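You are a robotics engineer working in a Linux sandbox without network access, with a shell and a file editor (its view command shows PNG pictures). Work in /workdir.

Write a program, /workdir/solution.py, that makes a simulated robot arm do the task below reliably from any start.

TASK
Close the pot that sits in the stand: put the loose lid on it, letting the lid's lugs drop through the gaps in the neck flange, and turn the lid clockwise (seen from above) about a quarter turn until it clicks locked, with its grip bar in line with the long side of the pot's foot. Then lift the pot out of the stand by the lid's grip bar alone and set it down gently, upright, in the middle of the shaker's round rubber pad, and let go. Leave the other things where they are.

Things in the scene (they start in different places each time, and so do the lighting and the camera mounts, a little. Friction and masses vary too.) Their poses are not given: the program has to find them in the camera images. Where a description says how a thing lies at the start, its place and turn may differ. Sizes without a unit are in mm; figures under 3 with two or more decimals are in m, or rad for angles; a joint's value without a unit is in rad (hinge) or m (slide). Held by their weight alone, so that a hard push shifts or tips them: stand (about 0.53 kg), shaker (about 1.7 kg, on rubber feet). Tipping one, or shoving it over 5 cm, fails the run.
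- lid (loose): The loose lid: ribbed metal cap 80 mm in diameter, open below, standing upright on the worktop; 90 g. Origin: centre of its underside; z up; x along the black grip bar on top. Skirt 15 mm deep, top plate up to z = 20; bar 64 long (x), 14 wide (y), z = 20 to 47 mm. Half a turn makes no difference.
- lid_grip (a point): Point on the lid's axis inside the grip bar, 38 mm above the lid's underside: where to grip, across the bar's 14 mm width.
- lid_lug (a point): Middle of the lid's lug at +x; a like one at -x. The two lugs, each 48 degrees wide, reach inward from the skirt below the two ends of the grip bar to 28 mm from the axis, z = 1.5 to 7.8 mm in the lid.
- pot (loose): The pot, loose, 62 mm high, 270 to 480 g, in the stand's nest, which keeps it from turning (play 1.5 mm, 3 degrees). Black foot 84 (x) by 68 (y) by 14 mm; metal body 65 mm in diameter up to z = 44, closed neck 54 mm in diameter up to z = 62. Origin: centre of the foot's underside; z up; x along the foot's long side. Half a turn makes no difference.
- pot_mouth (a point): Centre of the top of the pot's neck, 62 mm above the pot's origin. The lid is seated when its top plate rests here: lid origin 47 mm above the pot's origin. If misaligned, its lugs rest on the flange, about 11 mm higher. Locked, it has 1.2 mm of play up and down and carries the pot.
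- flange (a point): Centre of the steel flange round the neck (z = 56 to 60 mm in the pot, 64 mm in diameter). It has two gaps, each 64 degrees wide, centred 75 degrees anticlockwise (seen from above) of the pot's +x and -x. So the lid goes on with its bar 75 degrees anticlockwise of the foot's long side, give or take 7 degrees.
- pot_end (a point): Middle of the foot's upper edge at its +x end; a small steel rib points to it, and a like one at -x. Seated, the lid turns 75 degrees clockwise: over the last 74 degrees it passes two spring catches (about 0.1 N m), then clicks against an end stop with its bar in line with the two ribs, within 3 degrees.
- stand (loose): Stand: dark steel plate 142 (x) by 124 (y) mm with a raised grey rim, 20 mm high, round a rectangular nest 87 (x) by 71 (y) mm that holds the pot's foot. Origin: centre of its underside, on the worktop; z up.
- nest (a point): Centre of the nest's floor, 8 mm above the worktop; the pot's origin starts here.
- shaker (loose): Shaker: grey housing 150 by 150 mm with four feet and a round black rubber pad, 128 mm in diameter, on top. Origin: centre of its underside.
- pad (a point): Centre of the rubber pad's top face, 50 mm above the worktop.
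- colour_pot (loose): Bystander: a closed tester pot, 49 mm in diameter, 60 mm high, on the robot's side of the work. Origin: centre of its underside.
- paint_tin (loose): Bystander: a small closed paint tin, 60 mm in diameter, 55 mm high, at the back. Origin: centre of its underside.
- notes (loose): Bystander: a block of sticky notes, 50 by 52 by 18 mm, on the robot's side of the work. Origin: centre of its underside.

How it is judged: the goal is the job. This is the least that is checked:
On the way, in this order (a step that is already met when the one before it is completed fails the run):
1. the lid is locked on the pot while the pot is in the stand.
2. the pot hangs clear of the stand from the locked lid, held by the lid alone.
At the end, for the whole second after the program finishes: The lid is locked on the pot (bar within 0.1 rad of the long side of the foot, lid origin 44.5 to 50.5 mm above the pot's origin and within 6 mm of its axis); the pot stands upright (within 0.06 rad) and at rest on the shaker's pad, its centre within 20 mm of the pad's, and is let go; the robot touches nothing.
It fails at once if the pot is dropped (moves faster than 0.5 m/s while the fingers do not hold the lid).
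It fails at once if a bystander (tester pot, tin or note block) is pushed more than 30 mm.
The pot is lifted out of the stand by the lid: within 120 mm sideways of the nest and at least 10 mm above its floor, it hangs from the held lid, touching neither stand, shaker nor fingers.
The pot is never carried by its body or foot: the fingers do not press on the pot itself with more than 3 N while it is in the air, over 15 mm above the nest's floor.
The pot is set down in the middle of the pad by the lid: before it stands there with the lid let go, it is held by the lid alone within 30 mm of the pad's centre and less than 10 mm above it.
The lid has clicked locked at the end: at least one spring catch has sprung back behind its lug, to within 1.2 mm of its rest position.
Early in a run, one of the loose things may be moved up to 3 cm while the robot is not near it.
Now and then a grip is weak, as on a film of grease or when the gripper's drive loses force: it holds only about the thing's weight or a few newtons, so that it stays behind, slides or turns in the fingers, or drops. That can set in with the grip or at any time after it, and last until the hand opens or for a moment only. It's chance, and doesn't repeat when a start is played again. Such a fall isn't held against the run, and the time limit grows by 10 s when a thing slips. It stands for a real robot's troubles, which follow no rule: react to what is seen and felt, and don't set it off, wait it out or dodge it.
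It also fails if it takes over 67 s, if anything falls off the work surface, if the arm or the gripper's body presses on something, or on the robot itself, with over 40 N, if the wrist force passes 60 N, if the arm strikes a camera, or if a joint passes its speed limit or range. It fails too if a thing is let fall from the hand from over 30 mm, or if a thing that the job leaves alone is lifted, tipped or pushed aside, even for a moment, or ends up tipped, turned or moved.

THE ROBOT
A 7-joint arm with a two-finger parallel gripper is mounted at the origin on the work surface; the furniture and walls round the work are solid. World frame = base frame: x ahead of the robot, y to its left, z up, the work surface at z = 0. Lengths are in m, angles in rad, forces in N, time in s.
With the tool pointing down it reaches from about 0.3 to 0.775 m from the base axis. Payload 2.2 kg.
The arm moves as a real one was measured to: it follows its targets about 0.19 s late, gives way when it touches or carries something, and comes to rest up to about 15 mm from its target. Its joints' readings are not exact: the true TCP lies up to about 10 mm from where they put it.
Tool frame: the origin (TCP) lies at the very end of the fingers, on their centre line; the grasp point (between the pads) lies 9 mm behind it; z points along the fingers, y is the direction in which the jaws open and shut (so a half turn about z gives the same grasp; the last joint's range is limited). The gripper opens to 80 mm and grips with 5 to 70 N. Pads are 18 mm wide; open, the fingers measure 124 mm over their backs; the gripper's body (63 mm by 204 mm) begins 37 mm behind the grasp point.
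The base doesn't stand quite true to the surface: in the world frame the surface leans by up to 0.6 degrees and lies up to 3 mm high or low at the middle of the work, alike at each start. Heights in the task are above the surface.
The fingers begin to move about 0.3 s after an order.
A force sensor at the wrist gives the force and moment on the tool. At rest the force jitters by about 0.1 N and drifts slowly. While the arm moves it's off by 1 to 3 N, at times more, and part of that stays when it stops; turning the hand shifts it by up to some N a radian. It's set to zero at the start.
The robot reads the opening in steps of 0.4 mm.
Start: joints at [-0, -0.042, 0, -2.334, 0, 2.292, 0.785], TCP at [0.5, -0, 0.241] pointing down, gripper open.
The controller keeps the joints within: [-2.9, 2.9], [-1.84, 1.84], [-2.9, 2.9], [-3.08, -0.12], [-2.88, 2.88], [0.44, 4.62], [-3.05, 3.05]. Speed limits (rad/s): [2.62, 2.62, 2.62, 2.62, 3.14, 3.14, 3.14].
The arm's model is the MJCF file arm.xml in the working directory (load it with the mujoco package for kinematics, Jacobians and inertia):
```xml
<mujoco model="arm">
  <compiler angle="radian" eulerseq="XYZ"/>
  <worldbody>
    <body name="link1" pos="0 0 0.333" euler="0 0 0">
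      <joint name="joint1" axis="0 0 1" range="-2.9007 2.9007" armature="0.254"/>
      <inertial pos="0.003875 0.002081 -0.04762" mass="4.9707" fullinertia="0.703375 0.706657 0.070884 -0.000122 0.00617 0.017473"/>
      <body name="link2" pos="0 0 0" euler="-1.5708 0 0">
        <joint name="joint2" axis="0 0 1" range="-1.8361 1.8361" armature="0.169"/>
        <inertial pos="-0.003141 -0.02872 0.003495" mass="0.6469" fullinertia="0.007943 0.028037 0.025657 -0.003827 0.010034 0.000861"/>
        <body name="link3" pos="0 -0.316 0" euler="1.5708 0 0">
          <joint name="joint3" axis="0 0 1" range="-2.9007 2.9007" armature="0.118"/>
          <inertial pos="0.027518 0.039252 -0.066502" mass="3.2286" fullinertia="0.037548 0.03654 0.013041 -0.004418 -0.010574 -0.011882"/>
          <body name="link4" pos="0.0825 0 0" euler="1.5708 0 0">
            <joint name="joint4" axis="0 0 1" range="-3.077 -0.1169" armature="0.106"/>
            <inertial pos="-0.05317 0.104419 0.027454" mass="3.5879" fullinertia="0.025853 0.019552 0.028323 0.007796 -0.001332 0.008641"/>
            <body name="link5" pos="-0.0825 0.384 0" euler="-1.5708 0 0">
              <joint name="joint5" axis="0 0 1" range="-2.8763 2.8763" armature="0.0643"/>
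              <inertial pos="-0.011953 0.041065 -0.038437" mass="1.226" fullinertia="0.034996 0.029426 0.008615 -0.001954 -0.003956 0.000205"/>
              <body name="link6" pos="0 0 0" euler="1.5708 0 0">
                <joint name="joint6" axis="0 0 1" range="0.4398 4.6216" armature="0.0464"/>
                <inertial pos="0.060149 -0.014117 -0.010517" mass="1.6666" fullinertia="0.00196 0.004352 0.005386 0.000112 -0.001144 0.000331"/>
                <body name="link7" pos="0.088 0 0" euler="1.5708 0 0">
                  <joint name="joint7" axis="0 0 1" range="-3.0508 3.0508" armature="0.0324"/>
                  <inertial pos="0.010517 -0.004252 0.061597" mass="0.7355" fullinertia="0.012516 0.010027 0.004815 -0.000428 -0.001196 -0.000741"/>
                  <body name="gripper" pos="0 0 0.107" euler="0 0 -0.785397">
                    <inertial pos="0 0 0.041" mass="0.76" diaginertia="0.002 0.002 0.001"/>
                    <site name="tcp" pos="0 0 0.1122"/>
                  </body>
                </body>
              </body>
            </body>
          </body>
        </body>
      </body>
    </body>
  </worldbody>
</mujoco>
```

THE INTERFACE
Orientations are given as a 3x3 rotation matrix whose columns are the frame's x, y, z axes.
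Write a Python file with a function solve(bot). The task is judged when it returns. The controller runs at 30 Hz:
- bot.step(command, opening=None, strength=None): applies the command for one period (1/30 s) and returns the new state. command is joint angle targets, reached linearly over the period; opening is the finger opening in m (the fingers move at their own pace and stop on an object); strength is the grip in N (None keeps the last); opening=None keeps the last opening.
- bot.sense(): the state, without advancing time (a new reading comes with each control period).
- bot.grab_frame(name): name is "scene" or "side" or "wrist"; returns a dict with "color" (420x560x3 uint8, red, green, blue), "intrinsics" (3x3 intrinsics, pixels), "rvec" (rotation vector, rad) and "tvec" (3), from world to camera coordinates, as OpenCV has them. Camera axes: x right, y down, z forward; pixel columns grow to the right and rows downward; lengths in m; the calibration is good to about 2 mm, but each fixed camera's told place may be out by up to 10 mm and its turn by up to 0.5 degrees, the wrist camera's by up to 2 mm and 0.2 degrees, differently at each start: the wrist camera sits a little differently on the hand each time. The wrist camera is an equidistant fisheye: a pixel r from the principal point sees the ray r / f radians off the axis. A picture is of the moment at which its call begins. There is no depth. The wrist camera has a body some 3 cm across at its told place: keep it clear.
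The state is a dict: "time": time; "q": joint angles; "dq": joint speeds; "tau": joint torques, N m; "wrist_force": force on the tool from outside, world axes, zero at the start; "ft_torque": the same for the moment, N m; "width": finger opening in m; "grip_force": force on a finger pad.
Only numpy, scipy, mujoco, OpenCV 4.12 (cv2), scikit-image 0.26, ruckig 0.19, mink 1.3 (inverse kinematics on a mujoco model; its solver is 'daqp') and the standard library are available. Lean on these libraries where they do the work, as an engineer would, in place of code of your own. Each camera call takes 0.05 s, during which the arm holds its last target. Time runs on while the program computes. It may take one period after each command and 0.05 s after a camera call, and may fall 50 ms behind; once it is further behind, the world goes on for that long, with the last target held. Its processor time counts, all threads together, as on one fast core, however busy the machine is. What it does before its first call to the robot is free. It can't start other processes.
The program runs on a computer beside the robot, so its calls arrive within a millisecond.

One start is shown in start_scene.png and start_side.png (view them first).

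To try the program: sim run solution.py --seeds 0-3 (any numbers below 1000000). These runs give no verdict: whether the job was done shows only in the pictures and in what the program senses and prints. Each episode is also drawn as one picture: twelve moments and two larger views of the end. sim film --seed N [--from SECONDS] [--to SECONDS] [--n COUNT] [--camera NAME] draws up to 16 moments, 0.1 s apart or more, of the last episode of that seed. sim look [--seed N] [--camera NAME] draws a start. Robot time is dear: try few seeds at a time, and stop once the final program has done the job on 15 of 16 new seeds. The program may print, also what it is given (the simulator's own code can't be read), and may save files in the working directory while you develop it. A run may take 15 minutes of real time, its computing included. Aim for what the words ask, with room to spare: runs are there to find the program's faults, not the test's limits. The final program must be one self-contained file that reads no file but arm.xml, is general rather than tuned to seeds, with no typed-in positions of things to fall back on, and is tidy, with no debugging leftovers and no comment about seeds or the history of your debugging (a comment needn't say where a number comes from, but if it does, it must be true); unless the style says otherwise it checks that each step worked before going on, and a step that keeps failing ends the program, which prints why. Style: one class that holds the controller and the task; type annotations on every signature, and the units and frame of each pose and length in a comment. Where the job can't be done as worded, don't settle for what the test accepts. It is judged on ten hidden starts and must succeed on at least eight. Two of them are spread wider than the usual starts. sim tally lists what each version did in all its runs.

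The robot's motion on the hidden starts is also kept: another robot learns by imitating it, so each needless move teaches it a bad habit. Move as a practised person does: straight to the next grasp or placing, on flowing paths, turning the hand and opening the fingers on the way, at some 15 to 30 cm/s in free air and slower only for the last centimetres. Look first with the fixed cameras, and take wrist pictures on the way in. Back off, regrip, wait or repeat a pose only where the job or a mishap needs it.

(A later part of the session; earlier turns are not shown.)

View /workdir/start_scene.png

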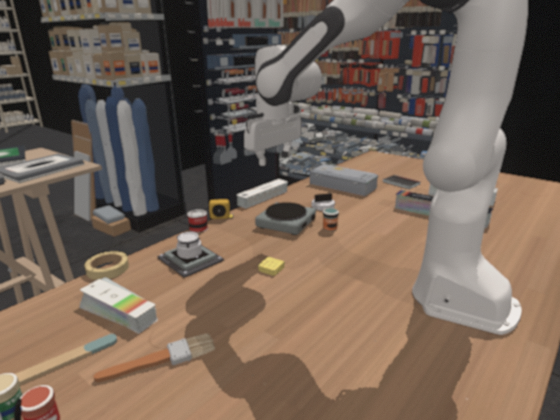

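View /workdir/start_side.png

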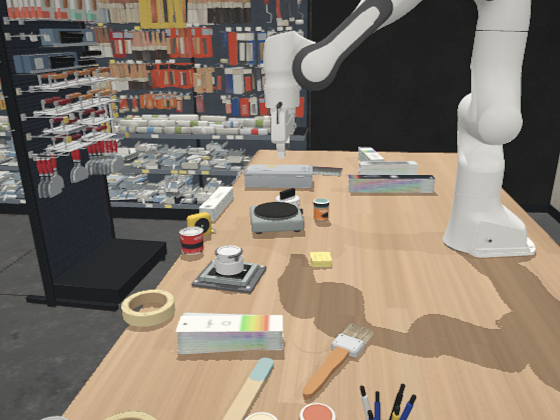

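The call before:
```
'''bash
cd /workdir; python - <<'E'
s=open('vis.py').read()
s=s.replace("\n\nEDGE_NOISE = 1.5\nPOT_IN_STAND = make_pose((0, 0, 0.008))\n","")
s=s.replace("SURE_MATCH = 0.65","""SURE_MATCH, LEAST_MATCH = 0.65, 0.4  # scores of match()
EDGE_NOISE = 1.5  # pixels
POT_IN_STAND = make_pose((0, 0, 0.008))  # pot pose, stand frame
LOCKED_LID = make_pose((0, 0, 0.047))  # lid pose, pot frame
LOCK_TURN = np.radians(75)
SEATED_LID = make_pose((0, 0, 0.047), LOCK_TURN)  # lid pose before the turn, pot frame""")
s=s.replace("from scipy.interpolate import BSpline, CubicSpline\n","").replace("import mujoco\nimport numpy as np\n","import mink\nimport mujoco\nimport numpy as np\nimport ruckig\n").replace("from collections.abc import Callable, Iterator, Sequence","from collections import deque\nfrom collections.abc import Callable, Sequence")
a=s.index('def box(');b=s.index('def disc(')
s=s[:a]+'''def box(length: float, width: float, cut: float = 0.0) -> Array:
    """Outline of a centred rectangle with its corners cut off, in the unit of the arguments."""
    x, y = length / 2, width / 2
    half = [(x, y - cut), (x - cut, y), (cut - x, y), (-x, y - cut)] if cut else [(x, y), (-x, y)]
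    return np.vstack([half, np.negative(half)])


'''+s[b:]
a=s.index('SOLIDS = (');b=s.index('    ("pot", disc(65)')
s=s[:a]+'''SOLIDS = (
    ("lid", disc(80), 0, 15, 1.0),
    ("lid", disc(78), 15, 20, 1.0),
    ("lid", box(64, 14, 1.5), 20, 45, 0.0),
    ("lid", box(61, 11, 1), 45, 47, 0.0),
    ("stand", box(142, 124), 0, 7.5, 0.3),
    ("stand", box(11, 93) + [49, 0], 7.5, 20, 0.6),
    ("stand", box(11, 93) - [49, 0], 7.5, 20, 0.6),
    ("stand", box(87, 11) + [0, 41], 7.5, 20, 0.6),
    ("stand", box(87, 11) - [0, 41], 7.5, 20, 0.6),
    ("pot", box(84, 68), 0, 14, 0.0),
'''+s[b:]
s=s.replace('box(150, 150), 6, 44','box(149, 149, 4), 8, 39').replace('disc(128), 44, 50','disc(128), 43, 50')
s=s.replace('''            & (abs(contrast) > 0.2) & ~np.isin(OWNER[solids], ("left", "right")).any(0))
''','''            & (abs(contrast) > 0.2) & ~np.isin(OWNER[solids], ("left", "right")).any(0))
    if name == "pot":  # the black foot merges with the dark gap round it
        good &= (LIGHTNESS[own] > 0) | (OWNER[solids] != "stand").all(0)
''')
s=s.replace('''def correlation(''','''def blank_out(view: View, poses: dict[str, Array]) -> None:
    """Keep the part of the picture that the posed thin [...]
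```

View /workdir/m.png

```text
seed 0: ran (13.17 s)
  peaks : {'wrist_N': 6.75, 'joint_speed': 0.68}
  printed:
    Traceback (most recent call last):
      File "/workdir/dev.py", line 860, in solve
        try: C.run()
             ~~~~~^^
      File "/workdir/dev.py", line 827, in run
        self.lock_lid()
        ~~~~~~~~~~~~~^^
      File "/workdir/dev.py", line 853, in g
        LOG['ev'].append((round(s.state['time'],2),n));return f(s,*a,**k)
                                                              ~^^^^^^^^^^
      File "/workdir/dev.py", line 774, in lock_lid
        for _ in self.within(5, "the lid did not reach its end stop"):
                 ~~~~~~~~~~~^^^^^^^^^^^^^^^^^^^^^^^^^^^^^^^^^^^^^^^^^
      File "/workdir/dev.py", line 563, in within
        raise RuntimeError(failure)
    RuntimeError: the lid did not reach its end stop
    
    KEY 218376933 survey@0.0 grasp_lid@0.0 seat_lid@2.22 lock_lid@6.83
seed 0 drawn, picture: /workdir/pics/film_35_0.png
1 run
0.25 3 lid (16, 9) 57 0.93 [567.7 -68.6   1.4] [3.7 3.2] 90.7
0.25 3 lid (6, 3) 56 0.93 [567.7 -68.5   1.6] [3.6 0.9] 90.6
0.50 4 lid (7, 3) 77 0.94 [567.1 -68.7   1.3] [6.  0.3] 89.9
0.75 5 lid (7, 3) 84 0.90 [566.5 -68.8   0.9] [6.7 0.5] 89.8
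1.00 6 lid (7, 3) 84 0.93 [566.4 -68.8   0.6] [ 6.9 -0.2] 89.8
1.25 7 lid (7, 3) 99 0.90 [566.6 -68.5   0.4] [ 6.1 -1.9] 90.2
1.50 8 lid (7, 3) 136 0.74 [566.6 -68.1   0.6] [ 6.3 -4.9] 90.5
2.25 9 GRIP (12, 4) 74 0.84 [  0.8   0.  -26.9] [-7.3  2.4] 0.2
2.50 10 GRIP (12, 4) 81 0.77 [  0.8   0.1 -26.9] [-7.7  1. ] 0.2
2.75 11 GRIP (12, 4) 81 0.77 [  0.8   0.1 -26.9] [-7.6  1. ] 0.2
3.00 12 GRIP (12, 4) 81 0.81 [  0.8   0.1 -26.9] [-7.6  1.5] 0.2
3.25 13 GRIP (12, 4) 81 0.84 [  0.8   0.  -26.9] [-7.1  1.6] 0.1
3.50 14 GRIP (12, 4) 81 0.85 [  0.8   0.  -26.9] [-7.7  1.5] 0.2
3.50 14 stand (16, 9) 107 0.89 [572.3 255.   -3.3] [0.7 3.4] 157.8
3.50 14 stand (6, 3) 95 0.95 [571.9 255.2  -3.9] [-0.7  3.7] 157.8
3.50 14 pot (5, 3) 55 0.95 [571.8 256.1   4.1] [-0.7  3.7] 157.4
3.75 15 GRIP (12, 4) 81 0.81 [  0.7   0.1 -27. ] [-7.6  1.5] 0.2
3.75 15 stand (7, 3) 183 0.99 [573.7 254.9  -1.6] [-6.8  9.5] 157.9
3.75 15 pot (5, 3) 82 0.91 [573.7 255.4   6.4] [-6.7  9.6] 157.2
4.00 16 GRIP (12, 4) 66 0.79 [  0.7   0.  -27.1] [-7.6  2.1] 0.2
4.00 16 stand (7, 3) 163 0.96 [574.4 254.7  -1.5] [-5.7 12.1] 157.9
4.00 16 pot (5, 3) 48 0.90 [574.4 255.1   6.6] [-5.5 12.2] 157.3
4.25 17 GRIP (12, 4) 69 0.74 [  0.6   0.  -27. ] [-6.9  1.4] 0.2
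4.25 17 stand (7, 3) 164 0.85 [574.5 254.7  -0.9] [-3.9 12.6] 158.0
4.25 17 pot (5, 3) 20 0.90 [574.4 254.9   7.2] [-3.7 12.8] 157.4
0.18 grasp [499.    0.  239.7] -0.0 lag [ 0.9 -0.9 -0.9  0.  -0.9  6.5] F [0.  0.1 0. ] T [0 0 0] w80.3 g0
0.33 grasp [499.3  -0.4 239.3] 0.3 lag [ 2.  -2.5 -2.5  0.   1.1 -0.9] F [-2.3  2.1  3.6] T [10 11  4] w80.3 g0
0.43 grasp [519.2 -16.2 218.2] 9.8 lag [  0.4  -0.7   0.2  -0.1   5.1 -18.1] F [-0.8 -0.   1.6] T [ 6  1 -1] w80.3 g0
0.58 grasp [533.8 -33.6 192.7] 18.0 lag [ 1.9  1.5  4.8 -1.2 -2.4 -3.1] F [-4.4 -0.3 -1. ] T [-6  3  2] w71.4 g0
0.68 grasp [553.2 -54.4 160.2] 33.0 lag [ 0.3  2.   4.7 -0.8  2.1 -4. ] F [-4.1 -0.7 -0.8] T [-15   3   3] w61.6 g0
0.83 grasp [559.6 -62.1 144.2] 42.4 lag [ 0.4  1.   2.4 -0.8 -1.8 -3.2] F [-5.4 -1.8  0.5] T [-7  9 11] w46.4 g0
0.93 grasp [567.2 -67.5 122.6] 57.2 lag [-1.2  0.5  0.3 -0.1  2.5 -0.8] F [-4.1 -2.7 -1.2] T [-16   9   5] w42.5 g0
1.08 grasp [567.2 -68.5 106.9] 66.5 lag [-0.1 -0.   0.1  0.2 -0.7 -3.6] F [-5.3 -1.4  0.7] T [-14  15  10] w42.1 g0
1.18 grasp [566.8 -68.5  85.2] 78.2 lag [ 0.3 -0.3  0.6  0.5  0.5 -0.3] F [-5.5 -3.3 -0.6] T [-11  23   7] w42.1 g0
1.33 grasp [566.4 -68.4  74.4] 83.4 lag [-0.1 -0.3 -0.8  0.6 -1.1 -0.5] F [-6.6 -3.5  0.3] T [-19  17   8] w42.1 g0
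1.43 grasp [567.9 -68.6  56.8] 88.1 lag [-0.9 -0.2 -1.7  1.4  0.6  0.3] F [-5.3 -4.3 -1.1] T [-16  19   7] w42.1 g0
1.58 grasp [567.1 -68.4  47. ] 89.5 lag [-0.2 -0.3 -1.   0.3 -1.3  2.1] F [-5.8 -3.3  0.4] T [-18  20   6] w42.1 g0
1.68 grasp [567.3 -68.4  36.3] 90.1 lag [-0.5 -0.1 -0.7  1.3 -0.6  2.6] F [-6.  -3.6 -0.7] T [-15  22   7] w42.1 g0
1.78 grasp [567.3 -68.2  31.3] 90.2 lag [-0.5 -0.1 -0.7 -0.3 -1.8  3.8] F [-6.4 -3.7 -0.5] T [-18  21   6] w42.1 g0
1.88 grasp [567.2 -68.2  29.7] 90.3 lag [-0.4 -0.1 -0.6 -0.4 -1.2  2.9] F [-5.6 -4.1 -0.1] T [-21  21   5] w42.1 g0
1.98 grasp [567.  -68.2  29.3] 90.3 lag [-0.2 -0.1 -0.6 -0.3 -1.6  3.1] F [-5.6 -4.1  0. ] T [-20  20   6] w35.9 g0
2.08 grasp [567.  -68.2  29.3] 90.3 lag [-0.2 -0.1 -0.7 -0.3 -1.6  3.1] F [-5.8 -3.8 -0.1] T [-18  22   6] w26.1 g0
2.18 grasp [567.  -68.2  29.3] 90.3 lag [-0.2 -0.1 -0.7 -0.3 -1.6  3.2] F [-5.8 -3.5 -0. ] T [-17  20   6] w16.4 g0
2.33 seat_ [567.2 -68.2  29.4] 90.3 lag [-0.4 -0.  -0.7 -0.2 -0.7  3.2] F [-5.9 -3.3 -1.9] T [-19  26   6] w13.6 g60
2.43 seat_ [567.8 -68.3  32.1] 90.3 lag [-1.   0.  -0.6  0.   1.2  3.1] F [-5.5 -3.8 -3.3] T [-21  21   6] w13.6 g60
2.58 seat_ [567.8 -68.2  43.2] 90.3 lag [-0.7 -0.1  0.8 -0.5 -0.7  3. ] F [-6.2 -3.9 -1.2] T [-19  22   5] w13.6 g60
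2.68 seat_ [567.  -68.   75.1] 90.3 lag [-0.1 -0.2  0.1 -0.7 -0.1  2.8] F [-6.  -4.6 -1.8] T [-28  24   8] w13.6 g60
2.83 seat_ [566.  -65.9  97.4] 89.6 lag [ 1.3 -0.2 -0.8 -2.1 -0.   1.2] F [-5.6 -4.3 -0.8] T [-36  25   2] w13.6 g60
2.93 seat_ [566.5 -45.8 128.4] 81.7 lag [ 1.  -1.  -2.3 -1.1  2.3  0. ] F [-5.3 -3.7  0.8] T [-29  19   6] w13.6 g60
3.08 seat_ [566.1 -21.4 141.6] 72.8 lag [ 2.1 -0.5 -1.8 -1.3  1.5 -6.1] F [-3.7 -0.5  0.6] T [-14  18   5] w13.6 g60
3.18 seat_ [565.2  20.8 151.2] 59.7 lag [ 3.1 -0.8 -0.9 -1.   1.9 -3.3] F [-5.2 -2.2 -0.9] T [-9 23  1] w13.6 g60
3.33 seat_ [565.3  48.1 153.9] 53.4 lag [ 2.6 -0.1 -1.2 -0.3  1.3  1. ] F [-3.3 -2.5 -1.5] T [-10  14   0] w13.6 g60
3.43 seat_ [567.4  90.7 155. ] 47.5 lag [ 1.6 -0.8 -1.3 -0.   2.5  0.2] F [-3.9 -0.7  0.6] T [-4 14  1] w13.6 g60
3.58 seat_ [567.4 118.2 154.1] 45.8 lag [ 1.9 -0.1  0.1  1.   0.7 -0.2] F [-3.7 -1.5 -1.1] T [-9 13  3] w13.6 g60
3.68 seat_ [568.3 160.7 153.3] 45.1 lag [ 1.5 -0.7  0.4  0.1  0.9 -0.2] F [-3.7 -1.3 -0.5] T [-5 15  0] w13.6 g60
3.83 seat_ [568.7 187.5 153.1] 47.3 lag [ 1.4 -0.5  0.5  0.5  0.6 -1.7] F [-3.  -1.2 -0.3] T [-2 13  6] w13.6 g60
3.93 seat_ [570.4 222.2 153.4] 51.4 lag [ 0.7 -2.   0.4 -1.1  0.4 -1.3] F [-4.9  0.8 -1.1] T [13 16  6] w13.6 g60
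4.08 seat_ [571.8 237.3 150.9] 52.1 lag [-0.3 -0.6  1.1  0.4 -0.3 -0.4] F [-3.7 -2.   0.1] T [-1 14  3] w13.6 g60
4.18 seat_ [573.4 250.9 134. ] 52.1 lag [-0.7 -0.5  1.4 -0.2 -2.2  0.1] F [-3.9 -1.3 -1. ] T [ 8 16  3] w13.6 g60
4.33 seat_ [574.6 255.3 121.4] 52.2 lag [-1.4 -0.2  1.9 -0.5 -1.2 -0.3] F [-4.3 -1.2 -1. ] T [-3 12  4] w13.6 g60
4.43 seat_ [574.5 255.6 106.1] 52.1 lag [-0.7  0.4  2.5 -0.3 -2.6  0.3] F [-4.5 -1.1 -2.1] T [-5 15  4] w13.6 g60
4.53 seat_ [574.5 255.7 101.3] 52.2 lag [-0.6  0.3  1.8 -0.8 -2.   0.7] F [-3.9 -0.8 -1.3] T [-3 14  5] w13.6 g60
4.63 seat_ [574.5 255.7  99.2] 52.2 lag [-0.5  0.1  0.4 -1.  -1.6  0.8] F [-4.1 -1.  -0.8] T [-3 16  4] w13.6 g60
4.73 seat_ [574.5 255.7  97.2] 52.2 lag [-0.6 -0.1 -0.6 -1.3 -1.3  0.8] F [-4.  -1.2 -0.3] T [-3 17  5] w13.6 g60
4.83 seat_ [574.5 255.7  94.4] 52.2 lag [-0.6 -0.2 -0.8 -1.4 -0.9  0.6] F [-4.2 -1.1 -1. ] T [-2 17  4] w13.6 g60
4.93 seat_ [574.3 255.7  91.1] 52.2 lag [-0.4 -0.2 -0.5 -1.3 -1.1  0.4] F [-3.9 -0.6 -0.7] T [-2 16  4] w13.6 g60
5.03 seat_ [574.3 255.7  88. ] 52.2 lag [-0.4 -0.2 -0.4 -1.5 -0.7  0.3] F [-3.7 -0.8 -1. ] T [9 8 4] w13.6 g60
5.13 seat_ [574.4 255.8  85.1] 52.2 lag [-0.5 -0.2 -0.6 -1.9  0.6 -0.2] F [-7.6 -2.9  9.3] T [-13  61   5] w13.6 g60
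5.23 seat_ [574.9 256.   84.4] 52.2 lag [-1.  -0.5 -2.9 -2.7  2.2 -0.3] F [-6.8 -2.   6.5] T [-6 68  5] w13.6 g60
5.33 seat_ [574.9 255.9  84.3] 52.2 lag [-0.4 -0.3 -4.3 -2.2  1.3  0.9] F [-5.8 -1.2  5.8] T [ 9 43  2] w13.6 g60
5.43 seat_ [575.  256.   84.3] 52.5 lag [-0.3  0.1 -4.4 -1.7  0.3  2.6] F [-5.  -1.2  4.4] T [ 6 26  0] w13.6 g60
5.53 seat_ [574.9 256.   84.3] 52.9 lag [-0.6  0.5 -4.4 -1.7  0.3  2.5] F [-4.4 -1.6  4.3] T [ 0 15  1] w13.6 g60
5.63 seat_ [574.9 256.   84.3] 53.3 lag [-1.2  0.6 -4.3 -1.4  0.3  3. ] F [-4.1 -1.2  4.5] T [4 1 1] w13.6 g60
5.73 seat_ [574.9 256.   84.3] 53.6 lag [-1.8  0.4 -4.3 -1.4  0.3  2.8] F [-4.  -1.8  5.8] T [-4  6  1] w13.6 g60
5.83 seat_ [574.8 256.   84.2] 53.6 lag [-2.2 -0.2 -4.3 -1.6  0.7  2.3] F [-4.  -1.4  5.5] T [7 3 1] w13.6 g60
5.93 seat_ [574.9 255.9  84.2] 53.4 lag [-2.2 -0.9 -4.3 -1.7  0.8 -0.1] F [-4.8 -0.1  6. ] T [31 28  7] w13.6 g60
6.03 seat_ [574.9 255.9  84.2] 53.0 lag [-1.8 -1.6 -4.3 -1.7  0.8 -1. ] F [-5.6  0.1  6.2] T [38 42  7] w13.6 g60
6.13 seat_ [574.9 255.8  84.2] 52.4 lag [-1.  -1.9 -4.3 -1.7  0.8 -2.1] F [-6.3 -0.   5.5] T [35 51  8] w13.6 g60
6.23 seat_ [574.9 255.8  84.3] 51.6 lag [-0.  -1.6 -4.4 -1.1 -0.4 -1.9] F [-6.8 -0.5  5.5] T [25 63  8] w13.6 g60
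6.33 seat_ [575.1 255.8  84.4] 50.8 lag [ 0.5 -0.9 -4.4 -0.3 -2.1 -1.6] F [-6.8 -1.2  6. ] T [10 66  8] w13.6 g60
6.43 seat_ [575.4 256.   84.4] 50.2 lag [ 0.3 -0.1 -4.4 -0.5 -1.7 -1. ] F [-6.  -1.8  5.3] T [-11  49   8] w13.6 g60
6.53 seat_ [575.4 256.2  84.4] 49.9 lag [-0.1  0.7 -4.4 -0.5 -1.7 -0.2] F [-5.2 -2.5  5.8] T [-26  34   8] w13.6 g60
6.63 seat_ [575.3 256.2  84.4] 49.8 lag [-1.   1.3 -4.4 -0.4 -1.7  1.6] F [-4.3 -2.4  5.9] T [-27  14   4] w13.6 g60
6.73 seat_ [575.3 256.2  84.3] 50.2 lag [-2.2  1.2 -4.3 -0.4 -0.5  3.2] F [-3.5 -1.9  5.6] T [-11  -6   0] w13.6 g60
6.83 seat_ [575.1 256.1  84.2] 51.0 lag [-3.   0.5 -4.2 -1.7  2.1  2.9] F [-2.8 -1.4  5.4] T [  4 -21   0] w13.6 g60
6.93 lock_ [574.9 256.   84.2] 52.1 lag [-3.2 -0.6  0.  -2.2  3.2  2.9] F [-3.3 -1.1  5.5] T [ 11 -14   3] w13.6 g60
7.03 lock_ [575.  255.9  84.3] 52.4 lag [-3.4 -1.1 -0.1 -2.   2.8  2.5] F [-4.7 -0.7  4.6] T [26 28 11] w13.6 g60
7.13 lock_ [575.1 256.   84.4] 49.2 lag [-3.5 -1.1 -0.1 -0.9  0.6  1.3] F [-5.  -0.9  5.8] T [-2 22 17] w13.6 g60
7.23 lock_ [575.2 256.   84.4] 42.8 lag [-3.6 -1.2 -0.2 -0.2 -0.8  0.3] F [-4.3  0.2  3.8] T [ 3 22 12] w13.6 g60
7.33 lock_ [575.1 255.9  84.4] 36.0 lag [-3.5 -1.1 -0.1  0.5 -2.3 -0.1] F [-4.5 -0.2  4.4] T [28 38 11] w13.6 g60
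7.43 lock_ [575.1 255.9  84.4] 29.1 lag [-3.5 -1.1 -0.1  0.5 -2.4 -0.5] F [-5.   1.8  5.1] T [44 39 11] w13.6 g60
7.53 lock_ [575.  256.   84.3] 22.3 lag [-3.4 -1.2 -0.1  0.5 -2.6 -0.9] F [-3.9  1.9  4.9] T [47 32 11] w13.6 g60
7.63 lock_ [575.  256.1  84.4] 15.4 lag [-3.4 -1.3 -0.1  0.4 -2.6 -1. ] F [-3.6  1.5  4.5] T [47 24 10] w13.6 g60
7.73 lock_ [575.  256.1  84.4] 8.5 lag [-3.4 -1.3 -0.1  0.3 -2.6 -1. ] F [-3.2  2.3  5.2] T [48 27 10] w13.6 g60
7.83 lock_ [575.  256.3  84.4] 1.6 lag [-3.3 -1.4 -0.2  0.3 -2.6 -1.1] F [-2.4  1.9  5.7] T [48 31  9] w13.6 g60
7.93 lock_ [574.9 256.3  84.4] -5.2 lag [-3.3 -1.5 -0.2  0.3 -2.7 -1.2] F [-1.9  2.5  5.8] T [40 20  6] w13.6 g60
8.03 lock_ [574.9 256.4  84.4] -11.5 lag [-3.2 -1.6 -0.2  0.3 -2.7 -1.3] F [-1.3  0.6  4.9] T [37 19  4] w13.6 g60
8.13 lock_ [574.8 256.5  84.4] -15.6 lag [-3.2 -1.7 -0.2  0.3 -2.7 -1.3] F [-0.9  0.5  4.9] T [31 13  3] w13.6 g60
8.23 lock_ [574.8 256.6  84.4] -17.9 lag [-3.2 -1.8 -0.2  0.3 -2.7 -0.9] F [-0.7  0.6  5.4] T [29 14  4] w13.6 g60
8.33 lock_ [574.8 256.7  84.4] -19.3 lag [-3.1 -1.8 -0.2  0.3 -2.7 -1. ] F [-0.4 -0.2  5.3] T [27 12  4] w13.6 g60
8.43 lock_ [574.8 256.7  84.4] -20.2 lag [-3.1 -1.9 -0.2  0.3 -2.7 -1.2] F [-0.7  0.2  5. ] T [28 11  4] w13.6 g60
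8.53 lock_ [574.8 256.7  84.4] -21.1 lag [-3.1 -1.9 -0.2  0.3 -2.7 -1.5] F [-0.1  0.7  4.6] T [30  7  3] w13.6 g60
8.63 lock_ [574.7 256.8  84.4] -22.0 lag [-3.1 -2.  -0.2  0.3 -2.7 -1.3] F [ 0.1 -0.   4.1] T [29  4  3] w13.6 g60
8.73 lock_ [574.7 256.9  84.4] -22.8 lag [-3.  -2.1 -0.2  0.3 -2.7 -1.4] F [0.6 0.5 4.6] T [30  0  2] w13.6 g60
8.83 lock_ [574.7 257.   84.4] -23.7 lag [-3.  -2.1 -0.2  0.3 -2.7 -1.3] F [0.4 0.7 3.9] T [33 -3  2] w13.6 g60
8.93 lock_ [574.6 257.   84.4] -24.5 lag [-3.  -2.2 -0.2  0.3 -2.7 -1.2] F [0.3 0.6 4. ] T [ 36 -10   2] w13.6 g60
9.03 lock_ [574.6 257.1  84.4] -25.4 lag [-2.9 -2.3 -0.2  0.3 -2.7 -1.9] F [1.6 0.4 3.4] T [ 39 -30  15] w13.6 g60
9.13 lock_ [574.6 257.2  84.4] -26.1 lag [-2.9 -2.3 -0.2  0.3 -2.8 -4. ] F [ 1.8 -0.8  3.3] T [  7 -31  15] w13.6 g60
9.23 lock_ [574.6 257.2  84.4] -27.0 lag [-2.9 -2.3 -0.2  0.3 -2.8 -3.6] F [ 1.9 -0.7  2.8] T [  4 -37  14] w13.6 g60
9.33 lock_ [574.6 257.2  84.4] -27.8 lag [-2.9 -2.3 -0.2  0.3 -2.8 -4.1] F [ 2.3 -0.8  2.8] T [  4 -39  13] w13.6 g60
9.43 lock_ [574.6 257.2  84.4] -28.7 lag [-2.9 -2.3 -0.1  0.3 -2.8 -4.1] F [ 2.2 -0.8  3.1] T [  3 -39  14] w13.6 g60
9.53 lock_ [574.6 257.2  84.4] -29.5 lag [-2.9 -2.3 -0.1  0.3 -2.8 -4.1] F [ 2.5 -1.   2.7] T [  2 -40  13] w13.6 g60
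9.63 lock_ [574.6 257.2  84.4] -30.4 lag [-2.9 -2.3 -0.1  0.3 -2.8 -4.1] F [ 2.7 -1.2  3. ] T [  2 -39  14] w13.6 g60
9.73 lock_ [574.6 257.2  84.4] -31.3 lag [-2.9 -2.3 -0.1  0.3 -2.8 -4.1] F [ 2.4 -1.2  2.8] T [  1 -41  13] w13.6 g60
9.83 lock_ [574.5 257.2  84.4] -32.1 lag [-2.9 -2.3 -0.1  0.3 -2.8 -4.1] F [ 2.4 -1.1  3. ] T [  3 -40  12] w13.6 g60
9.93 lock_ [574.5 257.2  84.4] -32.8 lag [-2.9 -2.3 -0.1  0.3 -2.8 -3.7] F [ 2.2 -1.1  2.9] T [  1 -40  13] w13.6 g60
10.03 lock_ [574.5 257.2  84.4] -33.0 lag [-2.9 -2.3 -0.1  0.3 -2.8 -3.8] F [ 2.4 -1.1  2.8] T [  2 -40  13] w13.6 g60
10.13 lock_ [574.6 257.2  84.4] -33.1 lag [-2.9 -2.3 -0.1  0.3 -2.8 -4.1] F [ 2.5 -1.2  2.9] T [  1 -40  13] w13.6 g60
10.23 lock_ [574.5 257.2  84.4] -33.1 lag [-2.9 -2.3 -0.1  0.3 -2.8 -4.3] F [ 2.4 -1.2  3. ] T [  1 -41  12] w13.6 g60
10.33 lock_ [574.5 257.2  84.4] -33.1 lag [-2.9 -2.3 -0.1  0.3 -2.9 -4.4] F [ 2.4 -1.2  2.9] T [  1 -41  13] w13.6 g60
10.43 lock_ [574.5 257.2  84.4] -33.1 lag [-2.9 -2.3 -0.1  0.3 -2.8 -4.5] F [ 2.4 -1.3  2.9] T [  1 -41  13] w13.6 g60
10.53 lock_ [574.5 257.2  84.4] -33.1 lag [-2.9 -2.3 -0.1  0.3 -2.9 -4.5] F [ 2.5 -1.2  2.9] T [  1 -40  12] w13.6 g60
10.63 lock_ [574.5 257.2  84.4] -33.1 lag [-2.9 -2.3 -0.1  0.3 -2.9 -4.5] F [ 2.4 -1.2  3.1] T [  2 -40  13] w13.6 g60
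10.73 lock_ [574.5 257.2  84.4] -33.1 lag [-2.9 -2.3 -0.1  0.3 -2.9 -4.5] F [ 2.4 -1.2  2.8] T [  1 -41  13] w13.6 g60
10.83 lock_ [574.5 257.2  84.4] -33.1 lag [-2.9 -2.3 -0.1  0.3 -2.9 -4.5] F [ 2.4 -1.2  3. ] T [  1 -40  13] w13.6 g60
10.93 lock_ [574.6 257.2  84.4] -33.1 lag [-2.9 -2.3 -0.1  0.3 -2.9 -4.5] F [ 2.5 -1.2  2.9] T [  2 -40  13] w13.6 g60
11.03 lock_ [574.5 257.2  84.4] -33.1 lag [-2.9 -2.3 -0.1  0.3 -2.9 -4.5] F [ 2.4 -1.2  3. ] T [  1 -41  13] w13.6 g60
11.13 lock_ [574.6 257.2  84.4] -33.1 lag [-2.9 -2.3 -0.1  0.3 -2.8 -4.5] F [ 2.5 -1.3  2.9] T [  1 -40  12] w13.6 g60
11.23 lock_ [574.6 257.2  84.4] -33.1 lag [-2.9 -2.3 -0.1  0.3 -2.8 -4.5] F [ 2.5 -1.1  3. ] T [  1 -40  12] w13.6 g60
11.33 lock_ [574.5 257.2  84.4] -33.1 lag [-2.9 -2.3 -0.1  0.3 -2.9 -4.5] F [ 2.4 -1.2  3. ] T [  1 -39  13] w13.6 g60
11.43 lock_ [574.6 257.2  84.4] -33.1 lag [-2.9 -2.3 -0.1  0.3 -2.8 -4.5] F [ 2.4 -1.   3. ] T [  2 -41  13] w13.6 g60
11.53 lock_ [574.6 257.2  84.4] -33.1 lag [-2.9 -2.3 -0.1  0.3 -2.8 -4.5] F [ 2.3 -1.2  3.1] T [  1 -41  13] w13.6 g60
11.63 lock_ [574.5 257.2  84.4] -33.1 lag [-2.9 -2.3 -0.1  0.3 -2.9 -4.5] F [ 2.3 -1.2  3.2] T [  2 -41  13] w13.6 g60
11.73 lock_ [574.5 257.2  84.4] -33.1 lag [-2.9 -2.3 -0.1  0.3 -2.9 -4.5] F [ 2.5 -1.2  3. ] T [  1 -40  13] w13.6 g60
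11.83 lock_ [574.5 257.2  84.4] -33.1 lag [-2.9 -2.3 -0.1  0.3 -2.9 -4.5] F [ 2.4 -1.2  3. ] T [  2 -40  13] w13.6 g60
```

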